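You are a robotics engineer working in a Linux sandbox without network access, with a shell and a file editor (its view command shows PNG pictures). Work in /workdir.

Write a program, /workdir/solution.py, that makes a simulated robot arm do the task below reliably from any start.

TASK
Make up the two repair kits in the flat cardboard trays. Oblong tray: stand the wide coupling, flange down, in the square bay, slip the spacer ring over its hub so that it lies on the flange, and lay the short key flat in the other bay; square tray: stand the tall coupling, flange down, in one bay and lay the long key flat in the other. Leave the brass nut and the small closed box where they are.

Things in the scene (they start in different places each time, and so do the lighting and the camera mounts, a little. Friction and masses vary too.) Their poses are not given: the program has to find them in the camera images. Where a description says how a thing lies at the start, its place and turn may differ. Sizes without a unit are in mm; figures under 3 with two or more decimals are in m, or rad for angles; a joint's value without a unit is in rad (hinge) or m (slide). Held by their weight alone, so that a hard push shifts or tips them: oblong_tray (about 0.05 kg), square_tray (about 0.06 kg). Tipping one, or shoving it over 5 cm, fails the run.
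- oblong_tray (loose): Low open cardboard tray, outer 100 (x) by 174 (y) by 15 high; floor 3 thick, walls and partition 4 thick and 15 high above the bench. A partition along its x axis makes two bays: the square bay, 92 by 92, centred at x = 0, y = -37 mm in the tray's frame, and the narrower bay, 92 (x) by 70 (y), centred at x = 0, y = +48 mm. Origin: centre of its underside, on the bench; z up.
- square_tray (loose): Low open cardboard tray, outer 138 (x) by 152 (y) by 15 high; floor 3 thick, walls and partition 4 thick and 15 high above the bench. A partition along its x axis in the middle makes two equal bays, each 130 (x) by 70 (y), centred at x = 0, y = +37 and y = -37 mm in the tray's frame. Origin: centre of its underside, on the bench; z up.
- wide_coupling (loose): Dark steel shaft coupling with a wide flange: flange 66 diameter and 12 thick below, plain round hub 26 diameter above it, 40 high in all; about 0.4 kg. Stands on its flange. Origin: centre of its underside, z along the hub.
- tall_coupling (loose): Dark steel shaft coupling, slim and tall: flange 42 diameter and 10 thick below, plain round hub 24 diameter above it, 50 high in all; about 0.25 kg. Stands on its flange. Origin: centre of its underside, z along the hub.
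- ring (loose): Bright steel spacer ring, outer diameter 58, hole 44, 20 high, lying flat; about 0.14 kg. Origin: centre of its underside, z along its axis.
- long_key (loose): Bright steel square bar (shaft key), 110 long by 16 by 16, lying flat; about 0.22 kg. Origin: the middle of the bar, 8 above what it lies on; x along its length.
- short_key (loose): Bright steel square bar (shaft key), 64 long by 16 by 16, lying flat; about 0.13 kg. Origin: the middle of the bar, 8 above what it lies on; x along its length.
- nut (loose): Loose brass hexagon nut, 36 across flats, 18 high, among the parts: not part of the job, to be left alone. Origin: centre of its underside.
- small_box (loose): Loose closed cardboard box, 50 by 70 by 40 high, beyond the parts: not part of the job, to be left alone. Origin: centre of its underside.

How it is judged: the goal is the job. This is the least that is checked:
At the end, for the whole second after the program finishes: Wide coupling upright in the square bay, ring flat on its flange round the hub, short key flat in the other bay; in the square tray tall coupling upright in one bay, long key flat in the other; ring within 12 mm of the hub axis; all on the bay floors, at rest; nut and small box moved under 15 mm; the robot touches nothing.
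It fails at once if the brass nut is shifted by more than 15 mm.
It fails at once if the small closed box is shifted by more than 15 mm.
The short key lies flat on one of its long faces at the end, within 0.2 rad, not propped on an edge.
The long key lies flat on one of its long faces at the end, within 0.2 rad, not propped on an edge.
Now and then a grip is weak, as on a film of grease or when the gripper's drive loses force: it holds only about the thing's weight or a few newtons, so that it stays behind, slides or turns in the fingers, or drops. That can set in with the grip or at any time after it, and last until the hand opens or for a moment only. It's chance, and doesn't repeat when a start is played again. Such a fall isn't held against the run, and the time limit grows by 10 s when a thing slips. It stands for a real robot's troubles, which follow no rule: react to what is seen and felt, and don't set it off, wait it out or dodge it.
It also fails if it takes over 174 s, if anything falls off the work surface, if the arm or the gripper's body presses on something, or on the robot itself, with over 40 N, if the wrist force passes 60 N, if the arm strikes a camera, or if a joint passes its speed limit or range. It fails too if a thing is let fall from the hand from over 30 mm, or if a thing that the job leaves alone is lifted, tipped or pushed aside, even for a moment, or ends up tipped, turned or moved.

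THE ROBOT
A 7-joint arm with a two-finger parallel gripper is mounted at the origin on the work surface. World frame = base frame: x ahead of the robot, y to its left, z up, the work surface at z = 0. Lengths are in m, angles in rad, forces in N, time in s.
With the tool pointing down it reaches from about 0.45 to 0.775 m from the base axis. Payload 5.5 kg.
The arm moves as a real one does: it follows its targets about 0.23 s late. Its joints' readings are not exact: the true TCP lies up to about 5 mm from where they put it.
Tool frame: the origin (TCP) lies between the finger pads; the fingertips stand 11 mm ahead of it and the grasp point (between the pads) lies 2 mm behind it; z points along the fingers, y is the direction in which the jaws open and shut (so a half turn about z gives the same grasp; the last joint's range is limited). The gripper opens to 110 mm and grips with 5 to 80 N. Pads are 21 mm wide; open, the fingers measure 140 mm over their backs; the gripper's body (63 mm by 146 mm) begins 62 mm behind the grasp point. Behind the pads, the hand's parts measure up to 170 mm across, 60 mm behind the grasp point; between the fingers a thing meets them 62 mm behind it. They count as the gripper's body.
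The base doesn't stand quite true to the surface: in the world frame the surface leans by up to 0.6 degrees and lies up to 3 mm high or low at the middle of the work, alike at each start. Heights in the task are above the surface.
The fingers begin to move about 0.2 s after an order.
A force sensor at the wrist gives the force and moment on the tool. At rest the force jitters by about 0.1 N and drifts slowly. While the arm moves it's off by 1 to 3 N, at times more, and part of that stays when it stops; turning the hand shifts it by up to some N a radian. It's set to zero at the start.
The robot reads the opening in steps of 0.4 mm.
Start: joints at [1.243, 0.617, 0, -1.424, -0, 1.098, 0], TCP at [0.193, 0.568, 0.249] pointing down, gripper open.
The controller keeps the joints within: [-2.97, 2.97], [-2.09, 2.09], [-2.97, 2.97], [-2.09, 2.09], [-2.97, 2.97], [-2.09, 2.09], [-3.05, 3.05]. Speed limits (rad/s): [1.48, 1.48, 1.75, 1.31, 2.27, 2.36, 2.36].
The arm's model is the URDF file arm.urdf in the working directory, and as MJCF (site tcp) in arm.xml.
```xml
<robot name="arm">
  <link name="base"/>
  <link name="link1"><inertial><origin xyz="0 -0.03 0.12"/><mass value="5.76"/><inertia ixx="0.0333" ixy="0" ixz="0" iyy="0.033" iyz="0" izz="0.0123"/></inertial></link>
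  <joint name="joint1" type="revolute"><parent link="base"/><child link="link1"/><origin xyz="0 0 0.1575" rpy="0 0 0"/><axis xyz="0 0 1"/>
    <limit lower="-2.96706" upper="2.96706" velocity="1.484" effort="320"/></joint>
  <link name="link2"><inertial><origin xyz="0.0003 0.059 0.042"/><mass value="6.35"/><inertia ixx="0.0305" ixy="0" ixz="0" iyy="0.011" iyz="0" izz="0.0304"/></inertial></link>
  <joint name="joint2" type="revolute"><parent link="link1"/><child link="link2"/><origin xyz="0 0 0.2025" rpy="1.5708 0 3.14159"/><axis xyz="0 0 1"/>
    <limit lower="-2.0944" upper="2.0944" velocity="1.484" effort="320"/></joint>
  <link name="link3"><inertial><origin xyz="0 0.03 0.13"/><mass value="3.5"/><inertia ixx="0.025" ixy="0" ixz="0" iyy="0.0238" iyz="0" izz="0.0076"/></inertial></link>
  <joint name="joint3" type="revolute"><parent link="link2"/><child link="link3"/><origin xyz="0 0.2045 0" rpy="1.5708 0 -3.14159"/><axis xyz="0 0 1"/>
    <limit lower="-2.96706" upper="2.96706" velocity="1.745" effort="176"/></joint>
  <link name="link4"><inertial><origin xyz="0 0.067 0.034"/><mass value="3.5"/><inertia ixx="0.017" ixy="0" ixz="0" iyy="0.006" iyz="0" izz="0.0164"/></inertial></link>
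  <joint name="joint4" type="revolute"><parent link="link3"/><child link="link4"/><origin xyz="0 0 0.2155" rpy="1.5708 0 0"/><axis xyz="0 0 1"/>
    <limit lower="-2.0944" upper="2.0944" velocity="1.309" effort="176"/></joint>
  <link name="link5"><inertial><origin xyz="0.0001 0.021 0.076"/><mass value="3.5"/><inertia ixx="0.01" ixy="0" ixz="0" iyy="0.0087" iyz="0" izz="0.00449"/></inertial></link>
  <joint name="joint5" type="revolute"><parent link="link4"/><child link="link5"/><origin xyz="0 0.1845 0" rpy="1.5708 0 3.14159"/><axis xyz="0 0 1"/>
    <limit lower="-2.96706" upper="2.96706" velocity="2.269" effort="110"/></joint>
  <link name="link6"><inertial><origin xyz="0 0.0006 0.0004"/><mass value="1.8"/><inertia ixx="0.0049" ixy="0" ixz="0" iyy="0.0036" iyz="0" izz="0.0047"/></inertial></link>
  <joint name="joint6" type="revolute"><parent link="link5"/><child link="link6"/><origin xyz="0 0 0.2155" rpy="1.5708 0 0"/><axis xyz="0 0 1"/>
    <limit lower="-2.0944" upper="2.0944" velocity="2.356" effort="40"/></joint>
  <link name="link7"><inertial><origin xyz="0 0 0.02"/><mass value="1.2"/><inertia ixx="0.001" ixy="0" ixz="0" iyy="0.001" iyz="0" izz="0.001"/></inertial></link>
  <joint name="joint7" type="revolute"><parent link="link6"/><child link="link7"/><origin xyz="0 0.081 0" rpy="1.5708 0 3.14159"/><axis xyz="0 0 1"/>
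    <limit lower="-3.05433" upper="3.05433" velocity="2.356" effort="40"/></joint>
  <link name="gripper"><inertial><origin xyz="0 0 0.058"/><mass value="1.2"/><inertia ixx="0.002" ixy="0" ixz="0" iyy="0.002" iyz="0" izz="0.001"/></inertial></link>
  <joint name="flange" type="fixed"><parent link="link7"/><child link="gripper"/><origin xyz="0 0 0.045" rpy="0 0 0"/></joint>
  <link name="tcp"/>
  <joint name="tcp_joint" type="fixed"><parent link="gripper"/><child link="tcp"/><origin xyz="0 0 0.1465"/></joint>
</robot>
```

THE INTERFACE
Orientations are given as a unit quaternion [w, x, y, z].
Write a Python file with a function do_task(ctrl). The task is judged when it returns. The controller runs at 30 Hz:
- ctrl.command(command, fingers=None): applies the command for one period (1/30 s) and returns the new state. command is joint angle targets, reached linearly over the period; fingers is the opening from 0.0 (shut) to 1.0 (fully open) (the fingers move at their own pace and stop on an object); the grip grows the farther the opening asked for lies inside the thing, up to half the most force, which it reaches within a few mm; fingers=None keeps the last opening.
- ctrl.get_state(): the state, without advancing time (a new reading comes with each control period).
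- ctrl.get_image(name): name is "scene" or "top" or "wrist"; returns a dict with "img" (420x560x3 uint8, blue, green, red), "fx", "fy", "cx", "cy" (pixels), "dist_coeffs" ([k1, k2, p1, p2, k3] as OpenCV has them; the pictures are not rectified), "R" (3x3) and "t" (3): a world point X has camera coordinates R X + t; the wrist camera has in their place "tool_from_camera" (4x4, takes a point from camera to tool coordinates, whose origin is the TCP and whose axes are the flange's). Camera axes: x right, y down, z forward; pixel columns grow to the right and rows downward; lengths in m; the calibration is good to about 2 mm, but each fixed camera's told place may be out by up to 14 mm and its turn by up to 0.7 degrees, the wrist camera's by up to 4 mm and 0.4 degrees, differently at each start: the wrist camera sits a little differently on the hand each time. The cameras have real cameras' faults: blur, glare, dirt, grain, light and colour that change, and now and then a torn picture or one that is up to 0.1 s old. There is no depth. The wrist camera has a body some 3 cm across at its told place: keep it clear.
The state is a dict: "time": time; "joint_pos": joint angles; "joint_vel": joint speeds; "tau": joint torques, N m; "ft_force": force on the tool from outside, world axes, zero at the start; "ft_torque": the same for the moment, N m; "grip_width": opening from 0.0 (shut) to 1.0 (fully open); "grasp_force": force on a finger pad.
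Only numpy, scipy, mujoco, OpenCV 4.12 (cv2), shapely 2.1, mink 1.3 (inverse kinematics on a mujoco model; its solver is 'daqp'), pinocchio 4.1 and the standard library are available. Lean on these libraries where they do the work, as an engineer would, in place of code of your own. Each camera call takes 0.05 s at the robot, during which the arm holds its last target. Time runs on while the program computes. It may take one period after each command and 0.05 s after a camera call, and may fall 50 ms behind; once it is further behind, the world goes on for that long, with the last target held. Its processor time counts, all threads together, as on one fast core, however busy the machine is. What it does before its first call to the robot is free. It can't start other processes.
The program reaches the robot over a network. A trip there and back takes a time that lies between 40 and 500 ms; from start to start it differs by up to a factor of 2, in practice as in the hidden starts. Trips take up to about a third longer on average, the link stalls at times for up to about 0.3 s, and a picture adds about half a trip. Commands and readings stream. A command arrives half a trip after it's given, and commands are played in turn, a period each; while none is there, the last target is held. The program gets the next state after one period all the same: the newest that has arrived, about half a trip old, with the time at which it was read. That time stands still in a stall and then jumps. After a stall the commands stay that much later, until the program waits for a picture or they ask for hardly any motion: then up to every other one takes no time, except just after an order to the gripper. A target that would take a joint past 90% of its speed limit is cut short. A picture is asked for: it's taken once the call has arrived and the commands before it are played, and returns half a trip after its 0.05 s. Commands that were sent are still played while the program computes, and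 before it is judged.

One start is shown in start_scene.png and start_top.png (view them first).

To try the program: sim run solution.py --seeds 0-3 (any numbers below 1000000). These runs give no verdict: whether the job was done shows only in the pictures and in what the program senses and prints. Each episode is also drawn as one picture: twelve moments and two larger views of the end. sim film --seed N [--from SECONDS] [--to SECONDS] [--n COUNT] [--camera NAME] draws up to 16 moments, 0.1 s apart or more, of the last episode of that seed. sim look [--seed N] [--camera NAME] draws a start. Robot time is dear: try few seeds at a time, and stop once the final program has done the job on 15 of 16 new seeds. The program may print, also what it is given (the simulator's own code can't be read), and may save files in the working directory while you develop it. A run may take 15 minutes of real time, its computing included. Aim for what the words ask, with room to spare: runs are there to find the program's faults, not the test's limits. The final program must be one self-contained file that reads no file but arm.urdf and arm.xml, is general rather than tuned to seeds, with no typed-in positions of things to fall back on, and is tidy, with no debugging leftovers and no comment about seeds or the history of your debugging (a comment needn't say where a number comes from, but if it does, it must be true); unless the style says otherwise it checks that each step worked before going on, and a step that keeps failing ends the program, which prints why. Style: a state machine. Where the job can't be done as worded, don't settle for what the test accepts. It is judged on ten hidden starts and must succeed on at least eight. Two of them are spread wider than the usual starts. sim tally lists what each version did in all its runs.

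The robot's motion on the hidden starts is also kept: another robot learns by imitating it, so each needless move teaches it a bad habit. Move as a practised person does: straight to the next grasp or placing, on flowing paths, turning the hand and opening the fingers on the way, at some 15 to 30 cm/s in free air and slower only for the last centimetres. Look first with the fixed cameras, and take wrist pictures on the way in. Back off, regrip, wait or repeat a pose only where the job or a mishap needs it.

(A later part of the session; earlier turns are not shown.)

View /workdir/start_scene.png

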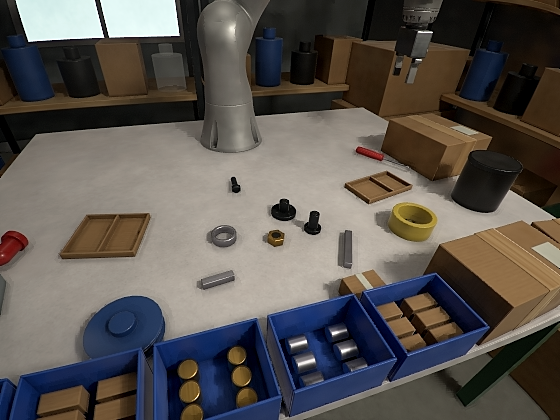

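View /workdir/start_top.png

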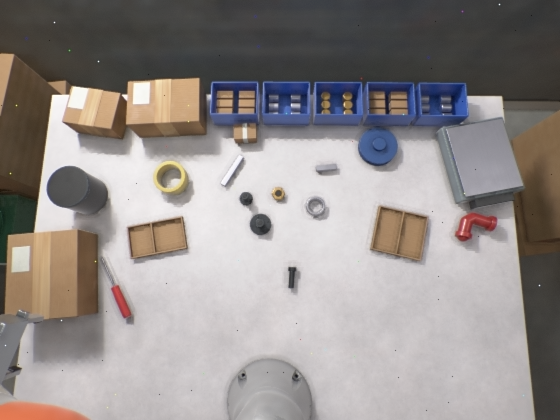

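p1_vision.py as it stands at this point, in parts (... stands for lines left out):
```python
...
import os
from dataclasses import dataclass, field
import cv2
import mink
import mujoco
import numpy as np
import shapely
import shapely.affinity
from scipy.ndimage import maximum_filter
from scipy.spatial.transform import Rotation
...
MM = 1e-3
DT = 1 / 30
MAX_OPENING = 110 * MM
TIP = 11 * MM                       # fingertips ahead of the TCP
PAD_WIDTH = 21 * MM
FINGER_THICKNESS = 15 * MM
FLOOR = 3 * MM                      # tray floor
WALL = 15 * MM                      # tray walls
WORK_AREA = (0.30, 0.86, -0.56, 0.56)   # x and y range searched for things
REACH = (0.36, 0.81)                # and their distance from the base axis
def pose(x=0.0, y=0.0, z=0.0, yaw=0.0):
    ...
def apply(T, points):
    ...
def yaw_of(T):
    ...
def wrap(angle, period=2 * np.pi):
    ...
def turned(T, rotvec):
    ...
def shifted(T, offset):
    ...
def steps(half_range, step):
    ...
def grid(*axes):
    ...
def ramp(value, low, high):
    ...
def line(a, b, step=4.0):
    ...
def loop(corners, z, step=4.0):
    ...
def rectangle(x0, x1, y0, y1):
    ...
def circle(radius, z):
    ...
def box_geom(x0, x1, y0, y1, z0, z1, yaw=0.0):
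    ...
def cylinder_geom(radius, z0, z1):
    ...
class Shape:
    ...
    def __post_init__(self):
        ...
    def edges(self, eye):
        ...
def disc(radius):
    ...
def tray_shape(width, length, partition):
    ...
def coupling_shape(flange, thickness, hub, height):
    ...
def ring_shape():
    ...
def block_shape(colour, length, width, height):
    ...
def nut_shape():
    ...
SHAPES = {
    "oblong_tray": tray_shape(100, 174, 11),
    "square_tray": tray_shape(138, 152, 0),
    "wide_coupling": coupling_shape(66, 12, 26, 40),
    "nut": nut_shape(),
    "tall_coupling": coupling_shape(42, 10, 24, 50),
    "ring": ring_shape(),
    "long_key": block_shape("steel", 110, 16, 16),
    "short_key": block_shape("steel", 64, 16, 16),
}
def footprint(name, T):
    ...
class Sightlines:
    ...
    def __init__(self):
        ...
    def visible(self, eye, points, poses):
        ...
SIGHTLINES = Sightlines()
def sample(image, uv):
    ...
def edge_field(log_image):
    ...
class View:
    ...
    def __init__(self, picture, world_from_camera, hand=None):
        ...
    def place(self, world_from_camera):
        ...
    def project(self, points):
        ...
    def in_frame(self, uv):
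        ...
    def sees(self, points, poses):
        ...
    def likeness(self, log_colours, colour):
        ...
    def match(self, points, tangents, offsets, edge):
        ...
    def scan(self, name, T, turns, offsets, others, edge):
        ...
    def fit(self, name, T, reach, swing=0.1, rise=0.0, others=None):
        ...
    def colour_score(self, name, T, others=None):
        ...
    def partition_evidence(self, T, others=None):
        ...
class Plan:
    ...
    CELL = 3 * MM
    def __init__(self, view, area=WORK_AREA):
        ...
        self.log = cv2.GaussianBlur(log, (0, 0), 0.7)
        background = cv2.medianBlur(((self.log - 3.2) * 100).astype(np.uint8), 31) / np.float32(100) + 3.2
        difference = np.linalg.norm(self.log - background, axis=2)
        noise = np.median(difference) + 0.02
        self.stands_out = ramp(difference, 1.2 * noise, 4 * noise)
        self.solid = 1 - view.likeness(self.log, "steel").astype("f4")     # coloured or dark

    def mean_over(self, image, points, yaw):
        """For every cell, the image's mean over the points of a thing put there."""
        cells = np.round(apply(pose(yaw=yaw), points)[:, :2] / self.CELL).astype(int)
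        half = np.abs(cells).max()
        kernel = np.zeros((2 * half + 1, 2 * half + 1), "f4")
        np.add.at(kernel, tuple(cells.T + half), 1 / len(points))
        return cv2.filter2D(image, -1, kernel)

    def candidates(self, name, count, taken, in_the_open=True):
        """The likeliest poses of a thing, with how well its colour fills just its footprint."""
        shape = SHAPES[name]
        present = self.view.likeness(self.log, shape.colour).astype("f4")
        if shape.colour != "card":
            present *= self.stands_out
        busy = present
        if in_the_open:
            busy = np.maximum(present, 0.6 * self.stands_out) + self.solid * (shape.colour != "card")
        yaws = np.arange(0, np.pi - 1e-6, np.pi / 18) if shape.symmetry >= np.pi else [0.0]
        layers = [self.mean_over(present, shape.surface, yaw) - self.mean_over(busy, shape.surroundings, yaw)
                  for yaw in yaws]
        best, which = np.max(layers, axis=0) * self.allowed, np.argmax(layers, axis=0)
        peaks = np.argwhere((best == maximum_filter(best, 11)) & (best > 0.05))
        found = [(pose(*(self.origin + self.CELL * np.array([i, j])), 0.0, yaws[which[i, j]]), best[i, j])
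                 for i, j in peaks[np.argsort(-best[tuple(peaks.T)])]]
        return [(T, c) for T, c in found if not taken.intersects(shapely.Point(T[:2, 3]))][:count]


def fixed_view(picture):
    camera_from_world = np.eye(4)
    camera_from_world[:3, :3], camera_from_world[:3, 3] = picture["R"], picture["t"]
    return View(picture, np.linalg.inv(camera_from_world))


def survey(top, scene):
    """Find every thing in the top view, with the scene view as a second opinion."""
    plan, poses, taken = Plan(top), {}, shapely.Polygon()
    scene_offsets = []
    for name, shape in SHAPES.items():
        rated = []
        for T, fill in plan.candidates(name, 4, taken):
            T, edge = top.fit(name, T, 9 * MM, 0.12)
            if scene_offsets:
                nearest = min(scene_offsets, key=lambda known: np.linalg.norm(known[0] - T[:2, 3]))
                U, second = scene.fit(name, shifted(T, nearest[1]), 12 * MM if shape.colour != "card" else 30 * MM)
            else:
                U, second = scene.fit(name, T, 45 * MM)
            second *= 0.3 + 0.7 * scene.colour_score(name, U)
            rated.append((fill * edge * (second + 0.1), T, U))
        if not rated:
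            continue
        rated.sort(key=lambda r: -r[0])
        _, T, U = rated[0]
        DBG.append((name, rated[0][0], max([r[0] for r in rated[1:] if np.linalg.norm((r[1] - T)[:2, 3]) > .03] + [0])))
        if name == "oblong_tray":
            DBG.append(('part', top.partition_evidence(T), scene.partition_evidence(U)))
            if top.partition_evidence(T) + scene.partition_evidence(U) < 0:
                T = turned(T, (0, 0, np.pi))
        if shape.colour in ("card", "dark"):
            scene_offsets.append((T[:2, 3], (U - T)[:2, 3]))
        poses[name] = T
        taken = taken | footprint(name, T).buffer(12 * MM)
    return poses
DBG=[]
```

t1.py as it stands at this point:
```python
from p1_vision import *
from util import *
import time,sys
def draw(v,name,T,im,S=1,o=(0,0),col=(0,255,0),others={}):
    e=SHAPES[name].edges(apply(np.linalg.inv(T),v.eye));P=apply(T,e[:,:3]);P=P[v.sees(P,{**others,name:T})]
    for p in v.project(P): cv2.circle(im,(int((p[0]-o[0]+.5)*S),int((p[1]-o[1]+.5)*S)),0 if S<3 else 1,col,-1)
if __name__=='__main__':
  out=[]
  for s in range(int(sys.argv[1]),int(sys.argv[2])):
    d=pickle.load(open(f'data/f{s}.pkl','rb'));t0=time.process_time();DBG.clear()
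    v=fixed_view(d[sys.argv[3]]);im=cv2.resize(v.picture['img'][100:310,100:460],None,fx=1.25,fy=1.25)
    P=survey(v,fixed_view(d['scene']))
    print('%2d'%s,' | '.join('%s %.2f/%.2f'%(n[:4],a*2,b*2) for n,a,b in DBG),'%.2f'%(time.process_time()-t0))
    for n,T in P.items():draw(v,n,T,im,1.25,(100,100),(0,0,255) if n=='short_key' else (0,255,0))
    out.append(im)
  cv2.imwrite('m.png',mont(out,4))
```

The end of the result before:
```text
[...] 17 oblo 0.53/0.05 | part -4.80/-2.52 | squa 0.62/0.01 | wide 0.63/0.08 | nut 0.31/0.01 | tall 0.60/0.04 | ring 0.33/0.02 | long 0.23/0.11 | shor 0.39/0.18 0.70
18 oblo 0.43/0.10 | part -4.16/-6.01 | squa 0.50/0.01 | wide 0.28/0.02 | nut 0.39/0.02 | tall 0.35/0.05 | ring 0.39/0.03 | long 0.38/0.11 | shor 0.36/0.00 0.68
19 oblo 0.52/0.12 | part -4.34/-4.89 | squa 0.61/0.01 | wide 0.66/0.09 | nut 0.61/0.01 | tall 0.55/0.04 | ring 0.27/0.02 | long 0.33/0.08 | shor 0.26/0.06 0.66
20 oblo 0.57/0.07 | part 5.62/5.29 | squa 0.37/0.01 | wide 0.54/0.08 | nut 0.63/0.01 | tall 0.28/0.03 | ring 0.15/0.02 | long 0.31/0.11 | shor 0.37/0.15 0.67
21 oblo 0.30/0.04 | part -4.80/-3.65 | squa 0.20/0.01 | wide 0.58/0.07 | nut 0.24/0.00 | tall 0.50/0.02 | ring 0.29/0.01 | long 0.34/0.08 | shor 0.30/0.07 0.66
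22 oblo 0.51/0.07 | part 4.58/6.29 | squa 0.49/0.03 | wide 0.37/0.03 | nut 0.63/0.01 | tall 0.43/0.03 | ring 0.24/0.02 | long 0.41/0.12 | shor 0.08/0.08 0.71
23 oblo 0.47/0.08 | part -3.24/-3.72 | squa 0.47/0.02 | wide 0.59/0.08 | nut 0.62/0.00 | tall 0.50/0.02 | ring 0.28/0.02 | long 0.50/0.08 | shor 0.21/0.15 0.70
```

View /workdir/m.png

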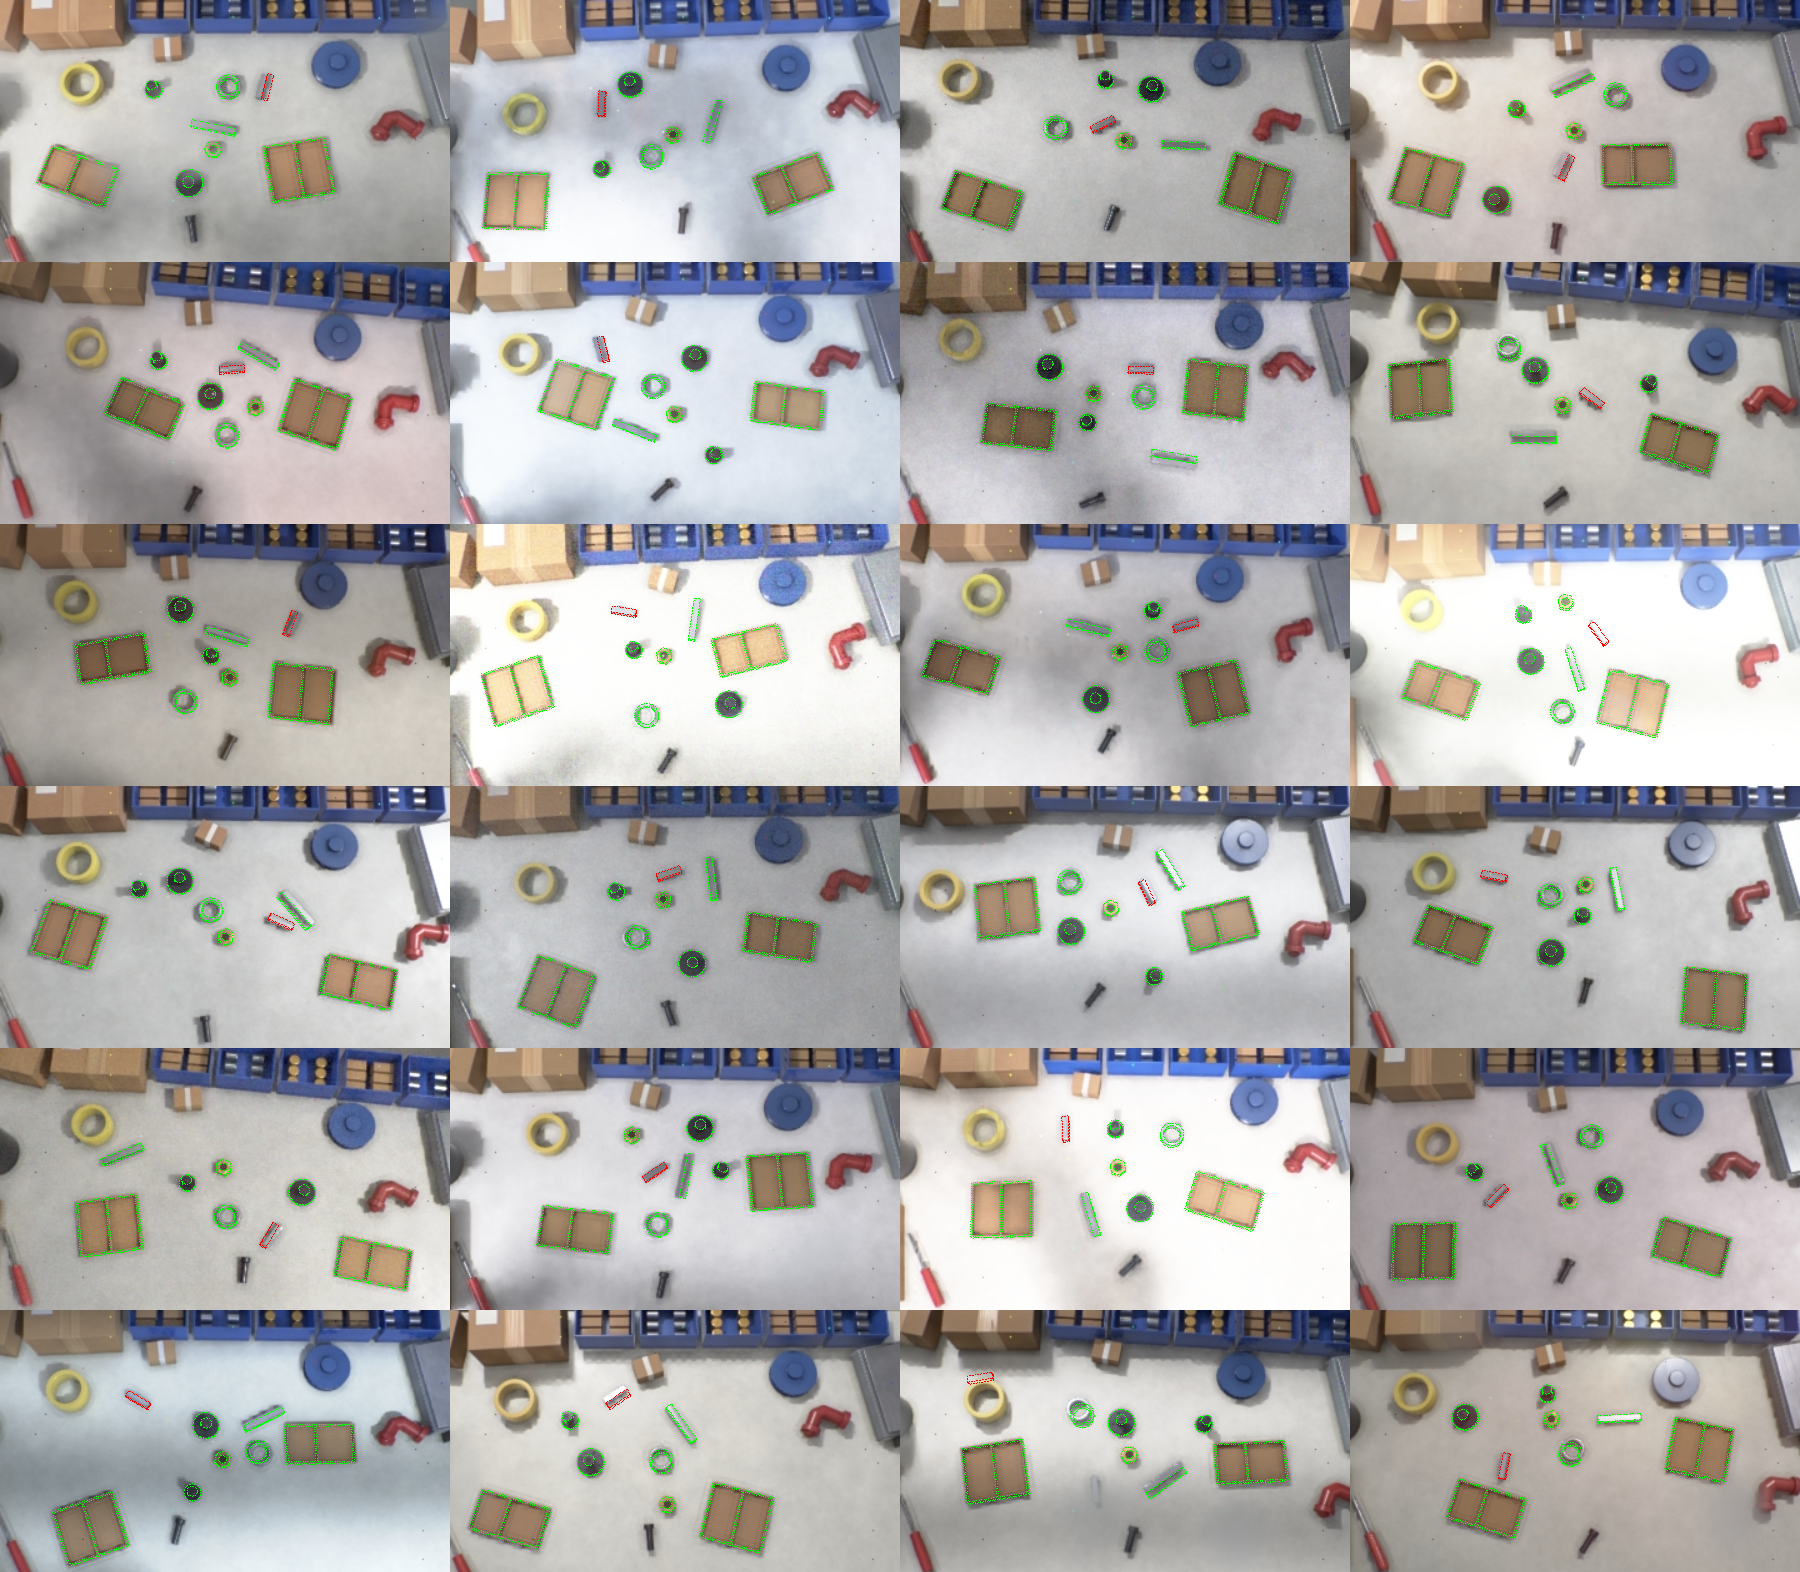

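```bash
cd /workdir; python - <<'E'
s=open('p1_vision.py').read()
a=s.index('    def candidates');b=s.index('def fixed_view')
s=s[:a]+'''    def fill(self, name, yaws, in_the_open):
        """For every yaw and cell, how well a thing's colour fills just its footprint there."""
        shape = SHAPES[name]
        present = busy = self.view.likeness(self.log, shape.colour).astype("f4")
        if shape.colour != "card":
            present = busy = present * self.stands_out
            if in_the_open:
                busy = np.maximum(present, 0.6 * self.stands_out) + 1.5 * self.solid
        return self.allowed * np.array([self.mean_over(present, shape.surface, yaw)
                                        - self.mean_over(busy, shape.surroundings, yaw) for yaw in yaws])


def candidates(plans, name, count, taken, in_the_open=True):
    """The likeliest poses of a thing outside the taken ground, each with its fill."""
    yaws = np.arange(18) * np.pi / 18 if SHAPES[name].symmetry >= np.pi else [0.0]
    fill = np.mean([plan.fill(name, yaws, in_the_open) for plan in plans], axis=0)
    best, which = fill.max(0), fill.argmax(0)
    peaks = np.argwhere((best == maximum_filter(best, 11)) & (best > 0.03))
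    found = [(pose(*(plans[0].origin + Plan.CELL * np.array([i, j])), 0.0, yaws[which[i, j]]), best[i, j])
             for i, j in peaks[np.argsort(-best[tuple(peaks.T)])]]
    return [(T, f) for T, f in found if not taken.intersects(shapely.Point(T[:2, 3]))][:count]


'''+s[b:]
a=s.index('def survey')
s=s[:a]+'''def survey(top, scene):
    """For each thing, its possible poses in the fixed views, the likeliest first."""
    plans, found, taken, landmarks = [Plan(top)], {}, shapely.Polygon(), []
    for name, shape in SHAPES.items():
        rated = []
        for T, fill in candidates(plans, name, 3, taken):
            U, second = scene.fit(name, T, (45 if len(plans) == 1 else 10) * MM, 0.12)
            T, first = top.fit(name, T, 9 * MM, 0.12)
            rated.append((fill * first * second, T, U))
        if not rated:
            continue
        rated.sort(key=lambda r: -r[0])
        DBG.append((name, rated[0][0]*3, 3*max([r[0] for r in rated[1:] if np.linalg.norm((r[1] - rated[0][1])[:2, 3]) > .03] + [0])))
        found[name] = [r[1] for r in rated]
        _, T, U = rated[0]
        if name == "oblong_tray" and top.partition_evidence(T) + scene.partition_evidence(U) < 0:
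            found[name][0] = turned(T, (0, 0, np.pi))
        taken = taken | footprint(name, T).buffer(12 * MM)
        landmarks.append((U[:3, 3], T[:3, 3]))
        if len(landmarks) == 3:         # enough to bring the scene camera in line with the top one
            seen, true = np.array(landmarks).transpose(1, 0, 2)
            a, b = (p[:, 0] + 1j * p[:, 1] for p in (seen - seen.mean(0), true - true.mean(0)))
            turn = np.angle(np.vdot(a, b))
            scene.place(pose(*true.mean(0), turn) @ pose(*-seen.mean(0)) @ np.linalg.inv(scene.camera_from_world))
            plans.append(Plan(scene))
    return found
DBG=[]
'''
open('p1_vision.py','w').write(s)
E
sed -i 's/for n,T in P.items():draw(v,n,T/for n,T in P.items():draw(v,n,T[0]/' t1.py; python t1.py 0 24 top2
```

View /workdir/m.png

```text
 0 oblo 0.79/0.23 | squa 1.17/0.00 | wide 1.21/0.11 | nut 0.35/0.00 | tall 0.59/0.05 | ring 0.35/0.01 | long 0.27/0.13 | shor 0.40/0.07 0.95
 1 oblo 1.64/0.23 | squa 1.69/0.07 | wide 1.53/0.20 | nut 1.52/0.00 | tall 0.79/0.03 | ring 0.53/0.04 | long 0.41/0.17 | shor 0.64/0.16 0.87
 2 oblo 1.35/0.34 | squa 1.49/0.04 | wide 1.13/0.24 | nut 1.13/0.10 | tall 0.47/0.02 | ring 0.27/0.02 | long 0.79/0.14 | shor 0.44/0.10 0.88
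 3 oblo 1.46/0.23 | squa 1.44/0.03 | wide 1.20/0.26 | nut 1.31/0.23 | tall 0.54/0.02 | ring 0.61/0.01 | long 0.85/0.28 | shor 1.09/0.21 0.86
 4 oblo 1.46/0.30 | squa 1.55/0.13 | wide 1.93/0.09 | nut 1.04/0.01 | tall 0.91/0.01 | ring 0.74/0.05 | long 0.58/0.10 | shor 0.58/0.18 0.90
 5 oblo 1.15/0.22 | squa 1.26/0.14 | wide 1.22/0.18 | nut 0.83/0.00 | tall 0.93/0.02 | ring 0.44/0.03 | long 0.65/0.16 | shor 0.25/0.24 0.88
 6 oblo 1.26/0.19 | squa 1.17/0.02 | wide 1.21/0.08 | nut 0.95/0.00 | tall 0.99/0.02 | ring 0.46/0.02 | long 0.56/0.11 | shor 0.45/0.06 1.28
 7 oblo 1.19/0.26 | squa 1.59/0.02 | wide 1.42/0.21 | nut 1.08/0.00 | tall 1.02/0.01 | ring 0.41/0.06 | long 1.29/0.19 | shor 0.79/0.03 0.94
 8 oblo 1.46/0.00 | squa 1.53/0.02 | wide 1.15/0.32 | nut 1.16/0.00 | tall 0.84/0.04 | ring 0.55/0.02 | long 0.84/0.09 | shor 0.46/0.03 0.92
 9 oblo 1.34/0.00 | squa 1.36/0.03 | wide 1.43/0.08 | nut 0.98/0.01 | tall 0.92/0.03 | ring 0.36/0.01 | long 0.47/0.09 | shor 0.35/0.13 0.88
10 oblo 1.28/0.20 | squa 1.44/0.03 | wide 1.78/0.35 | nut 1.42/0.00 | tall 1.04/0.04 | ring 0.53/0.04 | long 0.89/0.17 | shor 0.66/0.16 0.92
11 oblo 1.59/0.11 | squa 1.08/0.03 | wide 1.53/0.04 | nut 1.25/0.00 | tall 0.82/0.06 | ring 0.62/0.01 | long 0.27/0.05 | shor 0.18/0.14 0.92
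12 oblo 1.23/0.24 | squa 1.41/0.02 | wide 1.18/0.23 | nut 1.44/0.00 | tall 0.90/0.02 | ring 0.52/0.02 | long 0.72/0.16 | shor 0.57/0.07 0.93
13 oblo 1.32/0.16 | squa 0.85/0.10 | wide 1.37/0.12 | nut 1.33/0.00 | tall 0.94/0.04 | ring 0.37/0.01 | long 0.61/0.17 | shor 0.58/0.08 0.95
14 oblo 0.86/0.17 | squa 1.08/0.00 | wide 1.54/0.24 | nut 1.08/0.02 | tall 0.83/0.05 | ring 0.50/0.01 | long 0.43/0.11 | shor 0.41/0.13 0.95
15 oblo 1.49/0.14 | squa 1.15/0.09 | wide 1.52/0.22 | nut 1.28/0.02 | tall 1.10/0.05 | ring 0.47/0.06 | long 1.06/0.19 | shor 0.70/0.14 0.91
16 oblo 1.25/0.11 | squa 1.39/0.03 | wide 1.09/0.26 | nut 1.30/0.00 | tall 0.82/0.07 | ring 0.36/0.03 | long 0.39/0.10 | shor 0.37/0.03 0.88
17 oblo 1.38/0.19 | squa 1.88/0.02 | wide 1.67/0.37 | nut 1.10/0.00 | tall 1.10/0.01 | ring 0.61/0.02 | long 0.59/0.41 | shor 1.06/0.26 0.90
18 oblo 1.23/0.25 | squa 1.31/0.04 | wide 1.56/0.05 | nut 1.31/0.00 | tall 0.85/0.04 | ring 0.79/0.01 | long 0.62/0.22 | shor 0.80/0.05 0.86
19 oblo 1.32/0.30 | squa 1.56/0.04 | wide 1.59/0.30 | nut 1.25/0.01 | tall 0.95/0.08 | ring 0.56/0.02 | long 0.67/0.14 | shor 0.52/0.12 0.87
20 oblo 1.54/0.00 | squa 1.02/0.02 | wide 1.63/0.10 | nut 1.59/0.13 | tall 0.63/0.03 | ring 0.67/0.03 | long 0.67/0.24 | shor 0.77/0.16 0.88
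21 oblo 1.04/0.20 | squa 1.12/0.06 | wide 1.41/0.34 | nut 0.58/0.00 | tall 0.93/0.04 | ring 0.69/0.02 | long 0.74/0.13 | shor 0.56/0.41 0.86
22 oblo 1.50/0.21 | squa 1.45/0.07 | wide 1.42/0.06 | nut 1.62/0.15 | tall 0.92/0.06 | ring 0.45/0.03 | long 0.95/0.08 | shor 0.33/0.03 0.87
23 oblo 1.33/0.20 | squa 1.32/0.02 | wide 1.44/0.10 | nut 1.42/0.00 | tall 1.03/0.02 | ring 0.71/0.02 | long 1.13/0.15 | shor 0.62/0.09 0.89
```

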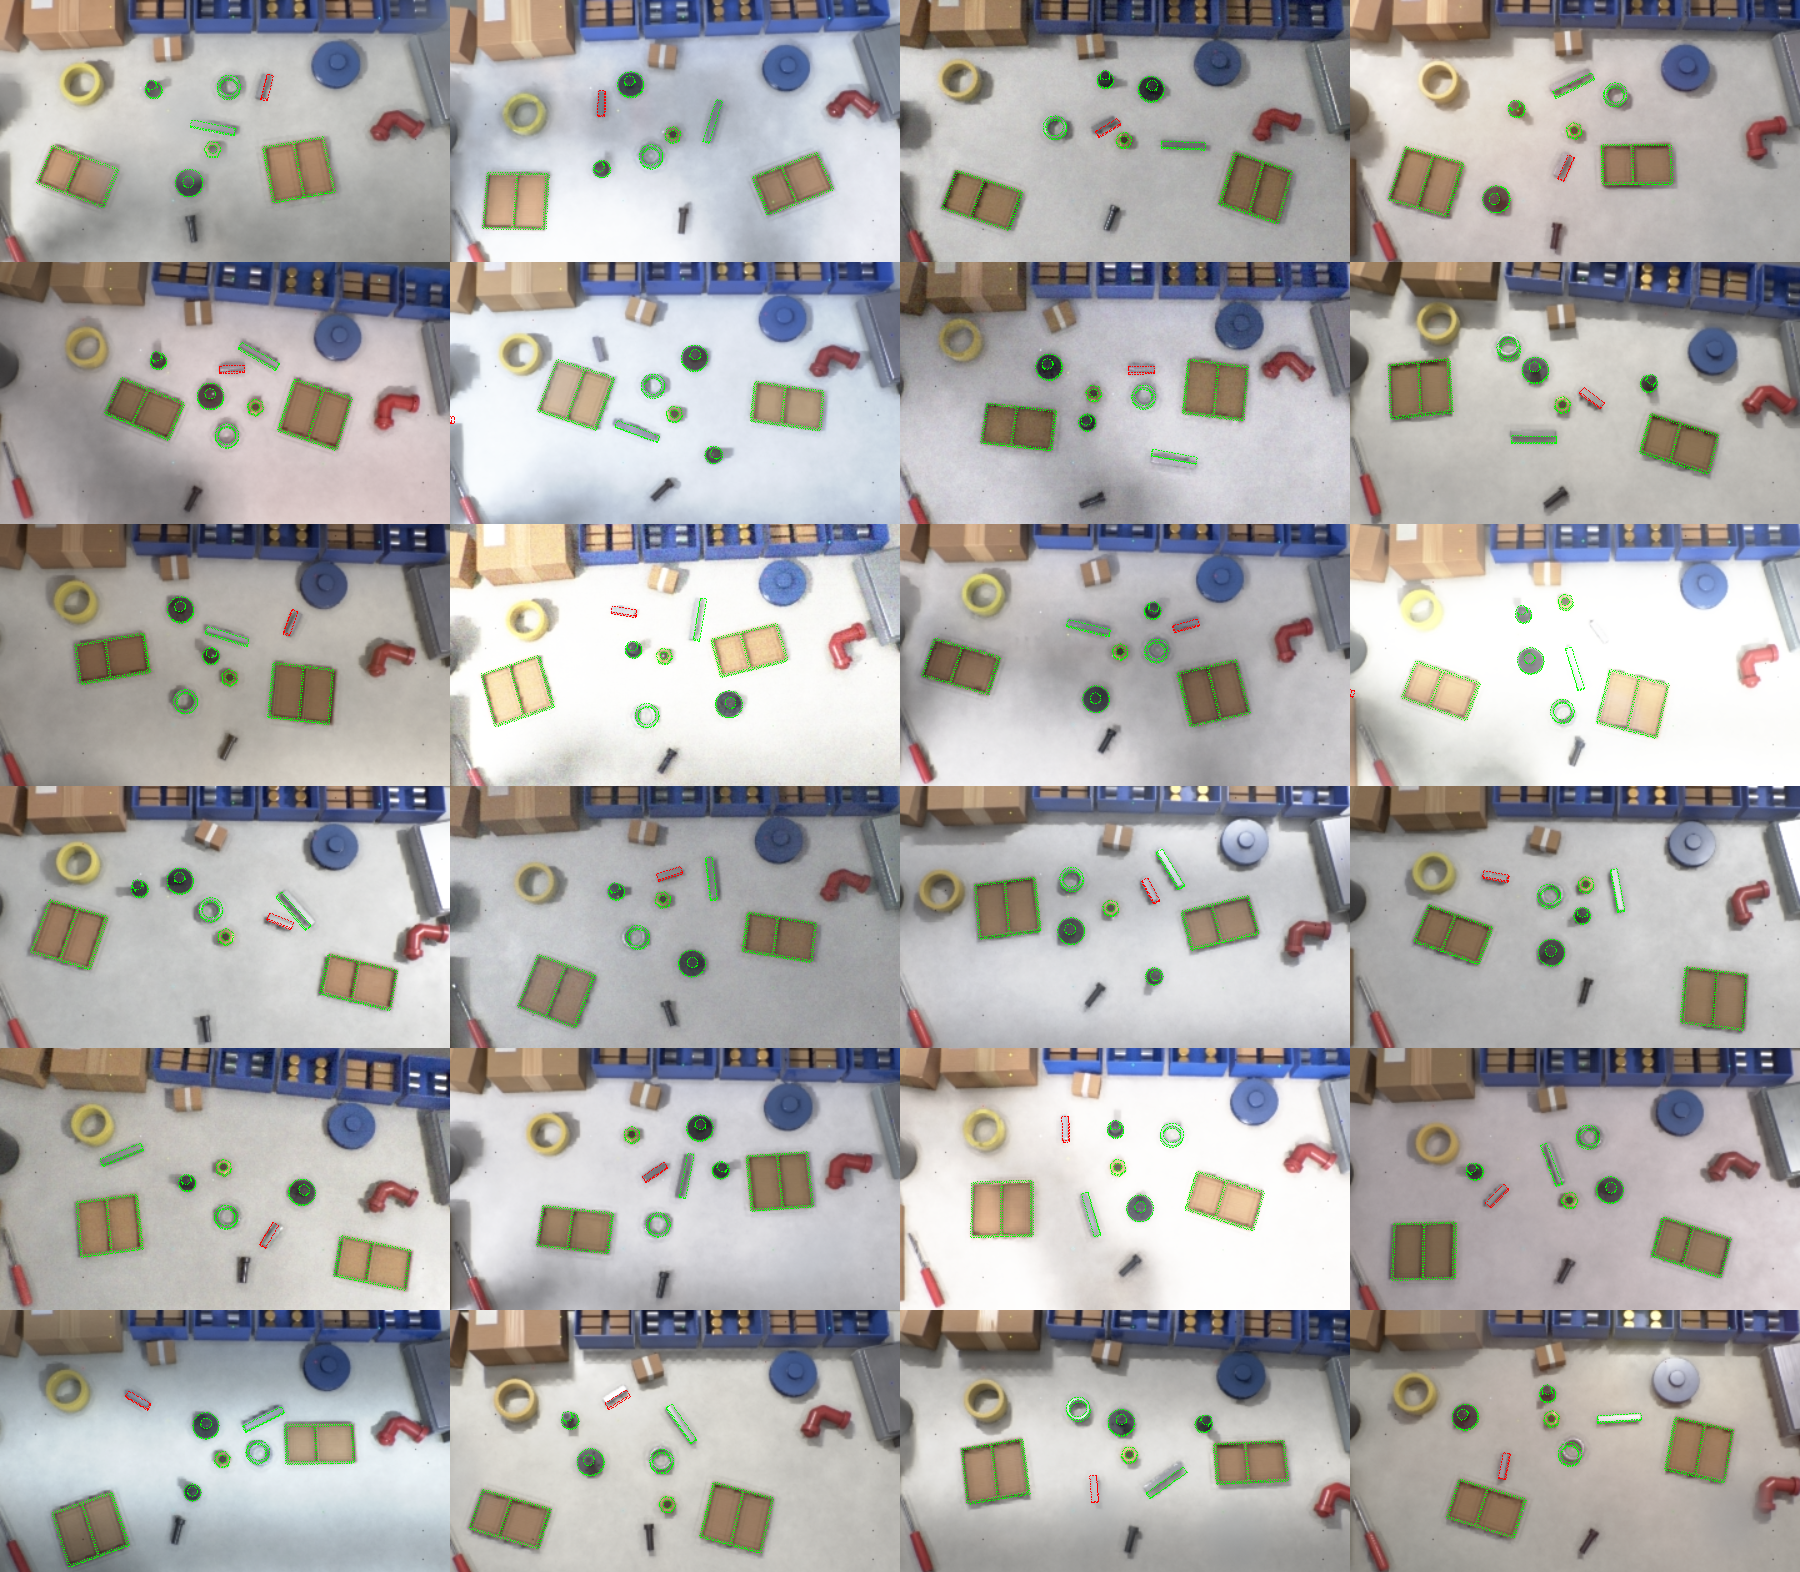

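```bash
cd /workdir; python - <<'E'
s=open('p1_vision.py').read()
s=s.replace('''            rated.append((fill * first * second, T, U))
''','''            stray = np.linalg.norm(T[:3, 3] - np.mean(landmarks, axis=0)[1]) if len(plans) > 1 else 0.0
            rated.append((fill * (first + 0.1) * (second + 0.1) / (1 + (stray / 0.4) ** 4), T, U))
''')
s='\n'.join(l for l in s.split('\n') if 'DBG' not in l)
s=s.replace('''    def mean_over(self''','''    def clutter(self, taken):
        """The ground covered by coloured or dark things other than those on the taken ground."""
        mask = cv2.morphologyEx((self.solid > 0.6).astype(np.uint8), cv2.MORPH_OPEN, np.ones((3, 3), np.uint8))
        contours = cv2.findContours(mask, cv2.RETR_EXTERNAL, cv2.CHAIN_APPROX_SIMPLE)[0]
        blobs = [shapely.Polygon(self.origin + self.CELL * c[:, 0, ::-1]).buffer(2 * MM, quad_segs=1)
                 for c in contours if len(c) > 3]
        rest = shapely.get_parts(shapely.union_all(blobs).difference(taken))
        return shapely.union_all([p.simplify(2 * MM) for p in rest if p.area > 3e-4])

    def mean_over(self''')
s=s.replace('''the likeliest first."""
    plans''','''the likeliest first; and the clutter."""
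    plans''').replace("    return found\n","    return found, plans[0].clutter(taken.buffer(6 * MM))\n")
open('p1_vision.py','w').write(s)
E
cat > p2_arm.py <<'E'


# ---------------------------------------------------------------- the arm

def hand_down(x, y, z, heading):
    """The tool pointing down, with the wrist camera on the side the heading points to."""
    return pose(x, y, z, heading) @ np.diag([-1.0, 1.0, -1.0, 1.0])


def heading_of(tool):
    return np.arctan2(-tool[0, 1], tool[1, 1])


def azimuth_of(T):
    return np.arctan2(T[1, 3], T[0, 3])


def at_height(T, z):
    return shifted(T, (0, 0, z - T[2, 3]))


class Arm:
    """Smooth tool paths as joint targets, and the wrist camera."""
    JOINT_SPEED = 0.7 * np.array([1.48, 1.48, 1.75, 1.31, 2.27, 2.36, 2.36])
    BLEND = np.hanning(13)[1:-1] / np.hanning(13).sum()     # rounds starts, corners and stops
    INNER_RADIUS = 0.43

    def __init__(self, ctrl):
        folder = os.path.dirname(os.path.abspath(globals().get("__file__", "solution.py")))
        path = "arm.xml" if os.path.exists("arm.xml") else os.path.join(folder, "arm.xml")
        model = mujoco.MjModel.from_xml_path(path)
        self.config = mink.Configuration(model)
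        self.tool_task = mink.FrameTask("tcp", "site", position_cost=1.0, orientation_cost=0.2)
        self.elbow_task = mink.PostureTask(model, cost=[0, 0, 0.02, 0, 0, 0, 0])
        self.elbow_task.set_target(np.zeros(7))
        self.limits = [mink.ConfigurationLimit(model, min_distance_from_limits=0.03)]
        self.camera_offsets = grid(*[steps(4.5 * MM, 0.5 * MM)] * 3)
        self.camera_votes = -0.02 * (np.linalg.norm(self.camera_offsets, axis=1) / (4 * MM)) ** 2
        self.ctrl = ctrl
        self.state = ctrl.get_state()
        self.joints = np.array(self.state["joint_pos"])     # the last target
        self.opening = MAX_OPENING                          # the last opening asked for

    def tool_at(self, joints):
        self.config.update(joints)
        return self.config.get_transform_frame_to_world("tcp", "site").as_matrix()

    @property
    def target(self):
        return self.tool_at(self.joints)

    @property
    def tool(self):
        return self.tool_at(self.state["joint_pos"])

    @property
    def width(self):
        return self.state["grip_width"] * MAX_OPENING

    def solve(self, T, joints, iterations=2):
        self.config.update(joints)
        self.tool_task.set_target(mink.SE3.from_matrix(T))
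        for _ in range(iterations):
            step = mink.solve_ik(self.config, [self.tool_task, self.elbow_task], 1.0, "daqp", 1e-6,
                                 limits=self.limits)
            self.config.integrate_inplace(step, 1.0)
        return self.config.q

    def between(self, A, B):
        """Poses from A to B, round the base if need be, the wrist turning within its range."""
        start, end = (azimuth_of(T) + wrap(heading_of(T) - azimuth_of(T)) for T in (A, B))
        lean_a, lean_b = (Rotation.from_matrix(T[:3, :3].T @ hand_down(0, 0, 0, h)[:3, :3]).inv().as_rotvec()
                          for T, h in ((A, start), (B, end)))
        count = int(max(np.linalg.norm((B - A)[:3, 3]) / 0.025, abs(end - start) / 0.2,
                        np.linalg.norm(lean_b - lean_a) / 0.1)) + 1
        inner = min(self.INNER_RADIUS, np.hypot(*A[:2, 3]), np.hypot(*B[:2, 3]))
        for u in np.arange(1, count + 1) / count:
            point = (A + u * (B - A))[:3, 3]
            point[:2] *= max(1.0, inner / np.hypot(*point[:2]))
            T = hand_down(*point, start + u * (end - start))
            T[:3, :3] = T[:3, :3] @ cv2.Rodrigues(lean_a + u * (lean_b - lean_a))[0]
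            yield T

    def plan(self, legs):
        """Joint targets, one per period, through the legs: pairs of tool pose and speed."""
        joints, times, last = [self.joints], [0.0], self.target
        for goal, speed in legs:
            for T in self.between(last, goal):
                joints.append(self.solve(T, joints[-1]))
                times.append(times[-1] + max(np.linalg.norm((T - last)[:3, 3]) / speed,
                                             np.max(np.abs(joints[-1] - joints[-2]) / self.JOINT_SPEED), 1e-4))
                last = T
        joints[-1] = self.solve(last, joints[-1], 3)
        pad = len(self.BLEND) - 1
        clock = np.arange(1 - pad, np.ceil(times[-1] / DT) + pad + 1) * DT
        return np.array([np.convolve(np.interp(clock, times, column), self.BLEND, "valid")
                         for column in np.array(joints).T]).T

    def tick(self, joints=None, opening=None):
        self.joints = self.joints if joints is None else joints
        self.opening = self.opening if opening is None else float(np.clip(opening, 0, MAX_OPENING))
        self.state = self.ctrl.command(self.joints, self.opening / MAX_OPENING)

    def move(self, legs, opening=None, during=(0.0, 0.5), stop=None):
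        """Follow the legs, setting the fingers during that share of the way.  False if stopped."""
        path, first = self.plan(legs), self.opening
        for i, joints in enumerate(path):
            share = ramp((i + 1) / len(path), *during)
            self.tick(joints, None if opening is None else first + share * (opening - first))
            if stop and stop():
                return False
        return True

    def set_fingers(self, opening, ticks):
        for value in np.linspace(self.opening, opening, ticks + 1)[1:]:
            self.tick(opening=value)

    def wait(self, seconds, until=None):
        for _ in range(round(seconds / DT)):
            if until and until():
                return True
            self.tick()
        return False

    def picture(self, camera):
        picture = self.ctrl.get_image(camera)
        self.state = self.ctrl.get_state()
        return picture

    def look(self, calibrate=False):
        """A wrist view.  With an empty hand, the fingertips in it also correct the camera's mount."""
        picture = self.picture("wrist")
        tool, half = self.tool, self.width / 2
        hand = {"palm": tool, "left": tool @ pose(y=half + FINGER_THICKNESS / 2),
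                "right": tool @ pose(y=-half - FINGER_THICKNESS / 2)}
        mount = np.array(picture["tool_from_camera"])
        view = View(picture, tool @ mount, hand)
        if calibrate:
            h = half / MM
            edges = np.vstack([line(a, b, 1.5) for s in (-1, 1) for a, b in (
                ((-10.5, s * h, 11), (-10.5, s * (h + 13), 11)),
                ((-10.5, s * h, 11), (10.5, s * h, 11)),
                ((10.5, s * h, 11), (10.5, s * h, -14)))])
            R = tool[:3, :3]
            self.camera_votes += view.match(apply(tool, edges[:, :3]), edges[:, 3:] @ R.T,
                                            -self.camera_offsets @ R.T, view.edge)
        view.place(tool @ shifted(mount, self.camera_offsets[self.camera_votes.argmax()]))
        return view
E
cat > p3_job.py <<'E'
E
cat > build.sh <<'E'
cat p1_vision.py p2_arm.py p3_job.py > solution.py
E
cat > exp_tail.py <<'E'

import pickle
class Rec:
    def __init__(s,c): s.c=c;s.log=[];s.pics=[]
    def get_state(s): return s.c.get_state()
    def command(s,q,f=None):
        st=s.c.command(q,f);s.log.append(dict(st,q=np.array(q),f=f));return st
    def get_image(s,n):
        p=s.c.get_image(n);s.pics.append(dict(p,name=n,s=s.c.get_state(),i=len(s.log)));return p
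def do_task(ctrl):
    rec=Rec(ctrl);arm=Arm(rec)
    top=fixed_view(arm.picture('top'));found,clutter=survey(top,fixed_view(arm.picture('scene')))
    tag=int(abs(top.picture['t'][0])*1e7);print('tag',tag)
    P={n:v[0] for n,v in found.items()};looks=[]
    def save(): pickle.dump((rec.log,rec.pics,looks),open(f'data/e_{tag}.pkl','wb'))
    first=True;shift=np.zeros(2)
    order=sorted([n for n in P if n!='nut'],key=lambda n:-P[n][1,3])
    for n in order:
        T=shifted(P[n],shift);h=azimuth_of(T)
        if 'key' in n: h+=wrap(yaw_of(T)-h,np.pi)
        G=hand_down(*T[:2,3],.085,h)
        arm.move([(at_height(G,.17 if first else .095),.28),(G,.06)],opening=.11 if first else .08 if n=='ring' else .04);arm.wait(.1)
        v=arm.look(True);U,sc=v.fit(n,T,.035,.25,rise=.008 if 'tray' in n else 0);looks.append((n,T,len(rec.pics)-1))
        print(n,round(sc,2),((U-P[n])[:3,3]*1e3).round(1),'cam',arm.camera_offsets[arm.camera_votes.argmax()]*1e3)
        if first: shift=(U-T)[:2,3]
        first=False;P[n]=U
    save()
    import shapely as sh
    busy=sh.union_all([footprint(n,T) for n,T in P.items()]+[clutter])
    for tr in sorted(('oblong_tray','square_tray'),key=lambda n:P[n][1,3]):
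        G=hand_down(*apply(P[tr],[0,-.037,0])[:2],.1,azimuth_of(P[tr]))
        arm.move([(G,.28),(at_height(G,.023),.15)],opening=0);arm.wait(.4);f0=arm.state['ft_force'][2]
        if arm.move([(at_height(G,.006),.0018)],stop=lambda:arm.state['ft_force'][2]-f0>1.5): print('no touch')
        print('touch',tr,P[tr][:2,3].round(2),'surface',round(arm.tool[2,3]*1e3-14,1),'vision',round(P[tr][2,3]*1e3,1));arm.joints=arm.state['joint_pos'].copy()
        arm.move([(G,.2)])
    save()
    if not GRIP: return
    T=P['wide_coupling'];G=hand_down(*T[:2,3],.1,azimuth_of(T))
    arm.move([(G,.28),(at_height(G,.034),.1)],opening=.046);arm.wait(.3)
    for o in [.028,.026,.0255,.025,.0245,.024,.023,.022,.020,.015,.0245]:
        arm.set_fingers(o,2);arm.wait(.6);print('open',o,round(arm.width*1e3,2),round(arm.state['grasp_force'],1))
    for o in (.025,.024):
        arm.set_fingers(o,2);arm.wait(.6);i=len(rec.log)
        arm.move([(shifted(arm.target,(0,0,-.002)),.002)],stop=lambda:arm.state['ft_force'][2]>35);arm.wait(.4)
        print('slide',o,arm.state['grasp_force'],[round(l['ft_force'][2]) for l in rec.log[i::3]]);save()
        arm.set_fingers(.03,2);arm.wait(.6)
GRIP=True
E
cat p1_vision.py p2_arm.py exp_tail.py > exp.py; sim run exp.py --seeds 1; echo GRIP=False >> exp.py;  sim run exp.py --seeds 2-4
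```

```text
seed 1: ran (48.19 s, 2.18 s of it while the program computed)
  peaks (forces smoothed over 0.04 s; joint_speed as a share of its limit): {'wrist_N': 37.22, 'joint_speed': 0.69}
  printed:
    tag 106957
    square_tray 0.51 [ 11.2 -16.4  -0.6] cam [-1.  -3.  -0.5]
    tall_coupling 0.27 [ 13.5 -19.8   0. ] cam [-1.5 -3.  -0.5]
    short_key 0.45 [ 13.5 -16.4   0. ] cam [-2. -3. -1.]
    wide_coupling 0.21 [ 26.  -25.5   0. ] cam [-1.5 -2.5  0. ]
    ring 0.26 [  8.2 -17.5   0. ] cam [-1.5 -2.5  0. ]
    long_key 0.33 [17.3 -9.2  0. ] cam [-1.5 -2.5  0. ]
    oblong_tray 0.13 [ 14.8 -40.6  -2.4] cam [-1.5 -2.5  0. ]
    touch oblong_tray [ 0.44 -0.34] surface 4.4 vision -2.4
    touch square_tray [0.43 0.36] surface 0.7 vision -0.6
    open 0.028 27.99 0.4
    open 0.026 26.1 0.4
    open 0.0255 25.72 4.9
    open 0.025 25.34 13.8
    open 0.0245 24.97 24.2
    open 0.024 24.97 36.4
    open 0.023 24.97 40.0
    open 0.022 24.97 40.0
    open 0.02 24.97 40.0
    open 0.015 24.97 40.0
    open 0.0245 24.97 24.2
    slide 0.025 13.031822741031647 [1, 1, 1, 1, 2, 4, 7, 10, 13, 16, 19, 23, 26, 24, 25, 26, 26, 26]
    slide 0.024 40.06552990525961 [0, 0, 0, 0, 1, 3, 7, 10, 13, 17, 20, 24, 27, 30, 33, 35, 36, 36]
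seed 1 drawn, picture: /workdir/pics/film_28_1.png
1 run
seed 2: ran (32.67 s, 2.4 s of it while the program computed)
  peaks (forces smoothed over 0.04 s; joint_speed as a share of its limit): {'wrist_N': 25.57, 'joint_speed': 0.69}
  printed:
    tag 417286
    oblong_tray 0.73 [-10.1  -3.4  -3.9] cam [-2.5  0.5 -0.5]
    ring 0.43 [ -6.7 -11.4   0. ] cam [-2.5  0.5 -0.5]
    tall_coupling 0.4 [-10.1  -9.1   0. ] cam [-2.5  0.5 -0.5]
    short_key 0.47 [-5.1  5.8  0. ] cam [-2.5  0.5 -0.5]
    wide_coupling 0.42 [-10.9  -8.4   0. ] cam [-2.5  0.5 -0.5]
    long_key 0.43 [-16.2 -19.8   0. ] cam [-2.5  0.5 -0.5]
    square_tray 0.66 [-14.9  -6.1  -1.1] cam [-2.5  0.5 -0.5]
    touch square_tray [ 0.44 -0.38] surface 4.1 vision -1.1
    touch oblong_tray [0.4  0.31] surface 1.0 vision -3.9
seed 3: ran (33.57 s, 2.6 s of it while the program computed)
  peaks (forces smoothed over 0.04 s; joint_speed as a share of its limit): {'wrist_N': 17.44, 'joint_speed': 0.69}
  printed:
    tag 284842
    square_tray 0.74 [ 2.3 10.4 -1.1] cam [0.  0.  0.5]
    wide_coupling 0.34 [1.5 6.9 0. ] cam [0.  0.  0.5]
    tall_coupling 0.34 [3.4 6.6 0. ] cam [0.  0.  0.5]
    short_key 0.54 [ 5.  20.2  0. ] cam [0.  0.  0.5]
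    long_key 0.61 [14.4 15.7  0. ] cam [0.  0.  0.5]
    ring 0.35 [-3.7  4.3  0. ] cam [0.5 0.  1.5]
    oblong_tray 0.55 [3.  8.7 1. ] cam [0.  0.  0.5]
    touch oblong_tray [ 0.49 -0.17] surface 3.0 vision 1.0
    touch square_tray [0.43 0.36] surface 0.4 vision -1.1
seed 4: ran (32.47 s, 2.32 s of it while the program computed)
  peaks (forces smoothed over 0.04 s; joint_speed as a share of its limit): {'wrist_N': 15.77, 'joint_speed': 0.69}
  printed:
    tag 638177
    oblong_tray 0.72 [ 9.5 -1.6 -1.5] cam [ 1.5  0.  -3. ]
    tall_coupling 0.4 [19.   0.3  0. ] cam [ 1.5  0.5 -2. ]
    wide_coupling 0.37 [13.7 -2.4  0. ] cam [ 1.5  0.5 -2. ]
    short_key 0.45 [18.7 -5.5  0. ] cam [ 1.  0. -3.]
    ring 0.41 [18.7 -3.2  0. ] cam [ 1.5  0.  -2.5]
    long_key 0.53 [17.9 -7.   0. ] cam [ 1.5  0.  -2.5]
    square_tray 0.69 [11.1 -8.9 -2.3] cam [ 1.5  0.  -2.5]
    touch square_tray [ 0.55 -0.26] surface 2.8 vision -2.3
    touch oblong_tray [0.53 0.18] surface 0.9 vision -1.5
seed 2 drawn, picture: /workdir/pics/film_31_2.png
seed 3 drawn, picture: /workdir/pics/film_31_3.png
seed 4 drawn, picture: /workdir/pics/film_31_4.png
3 run
```

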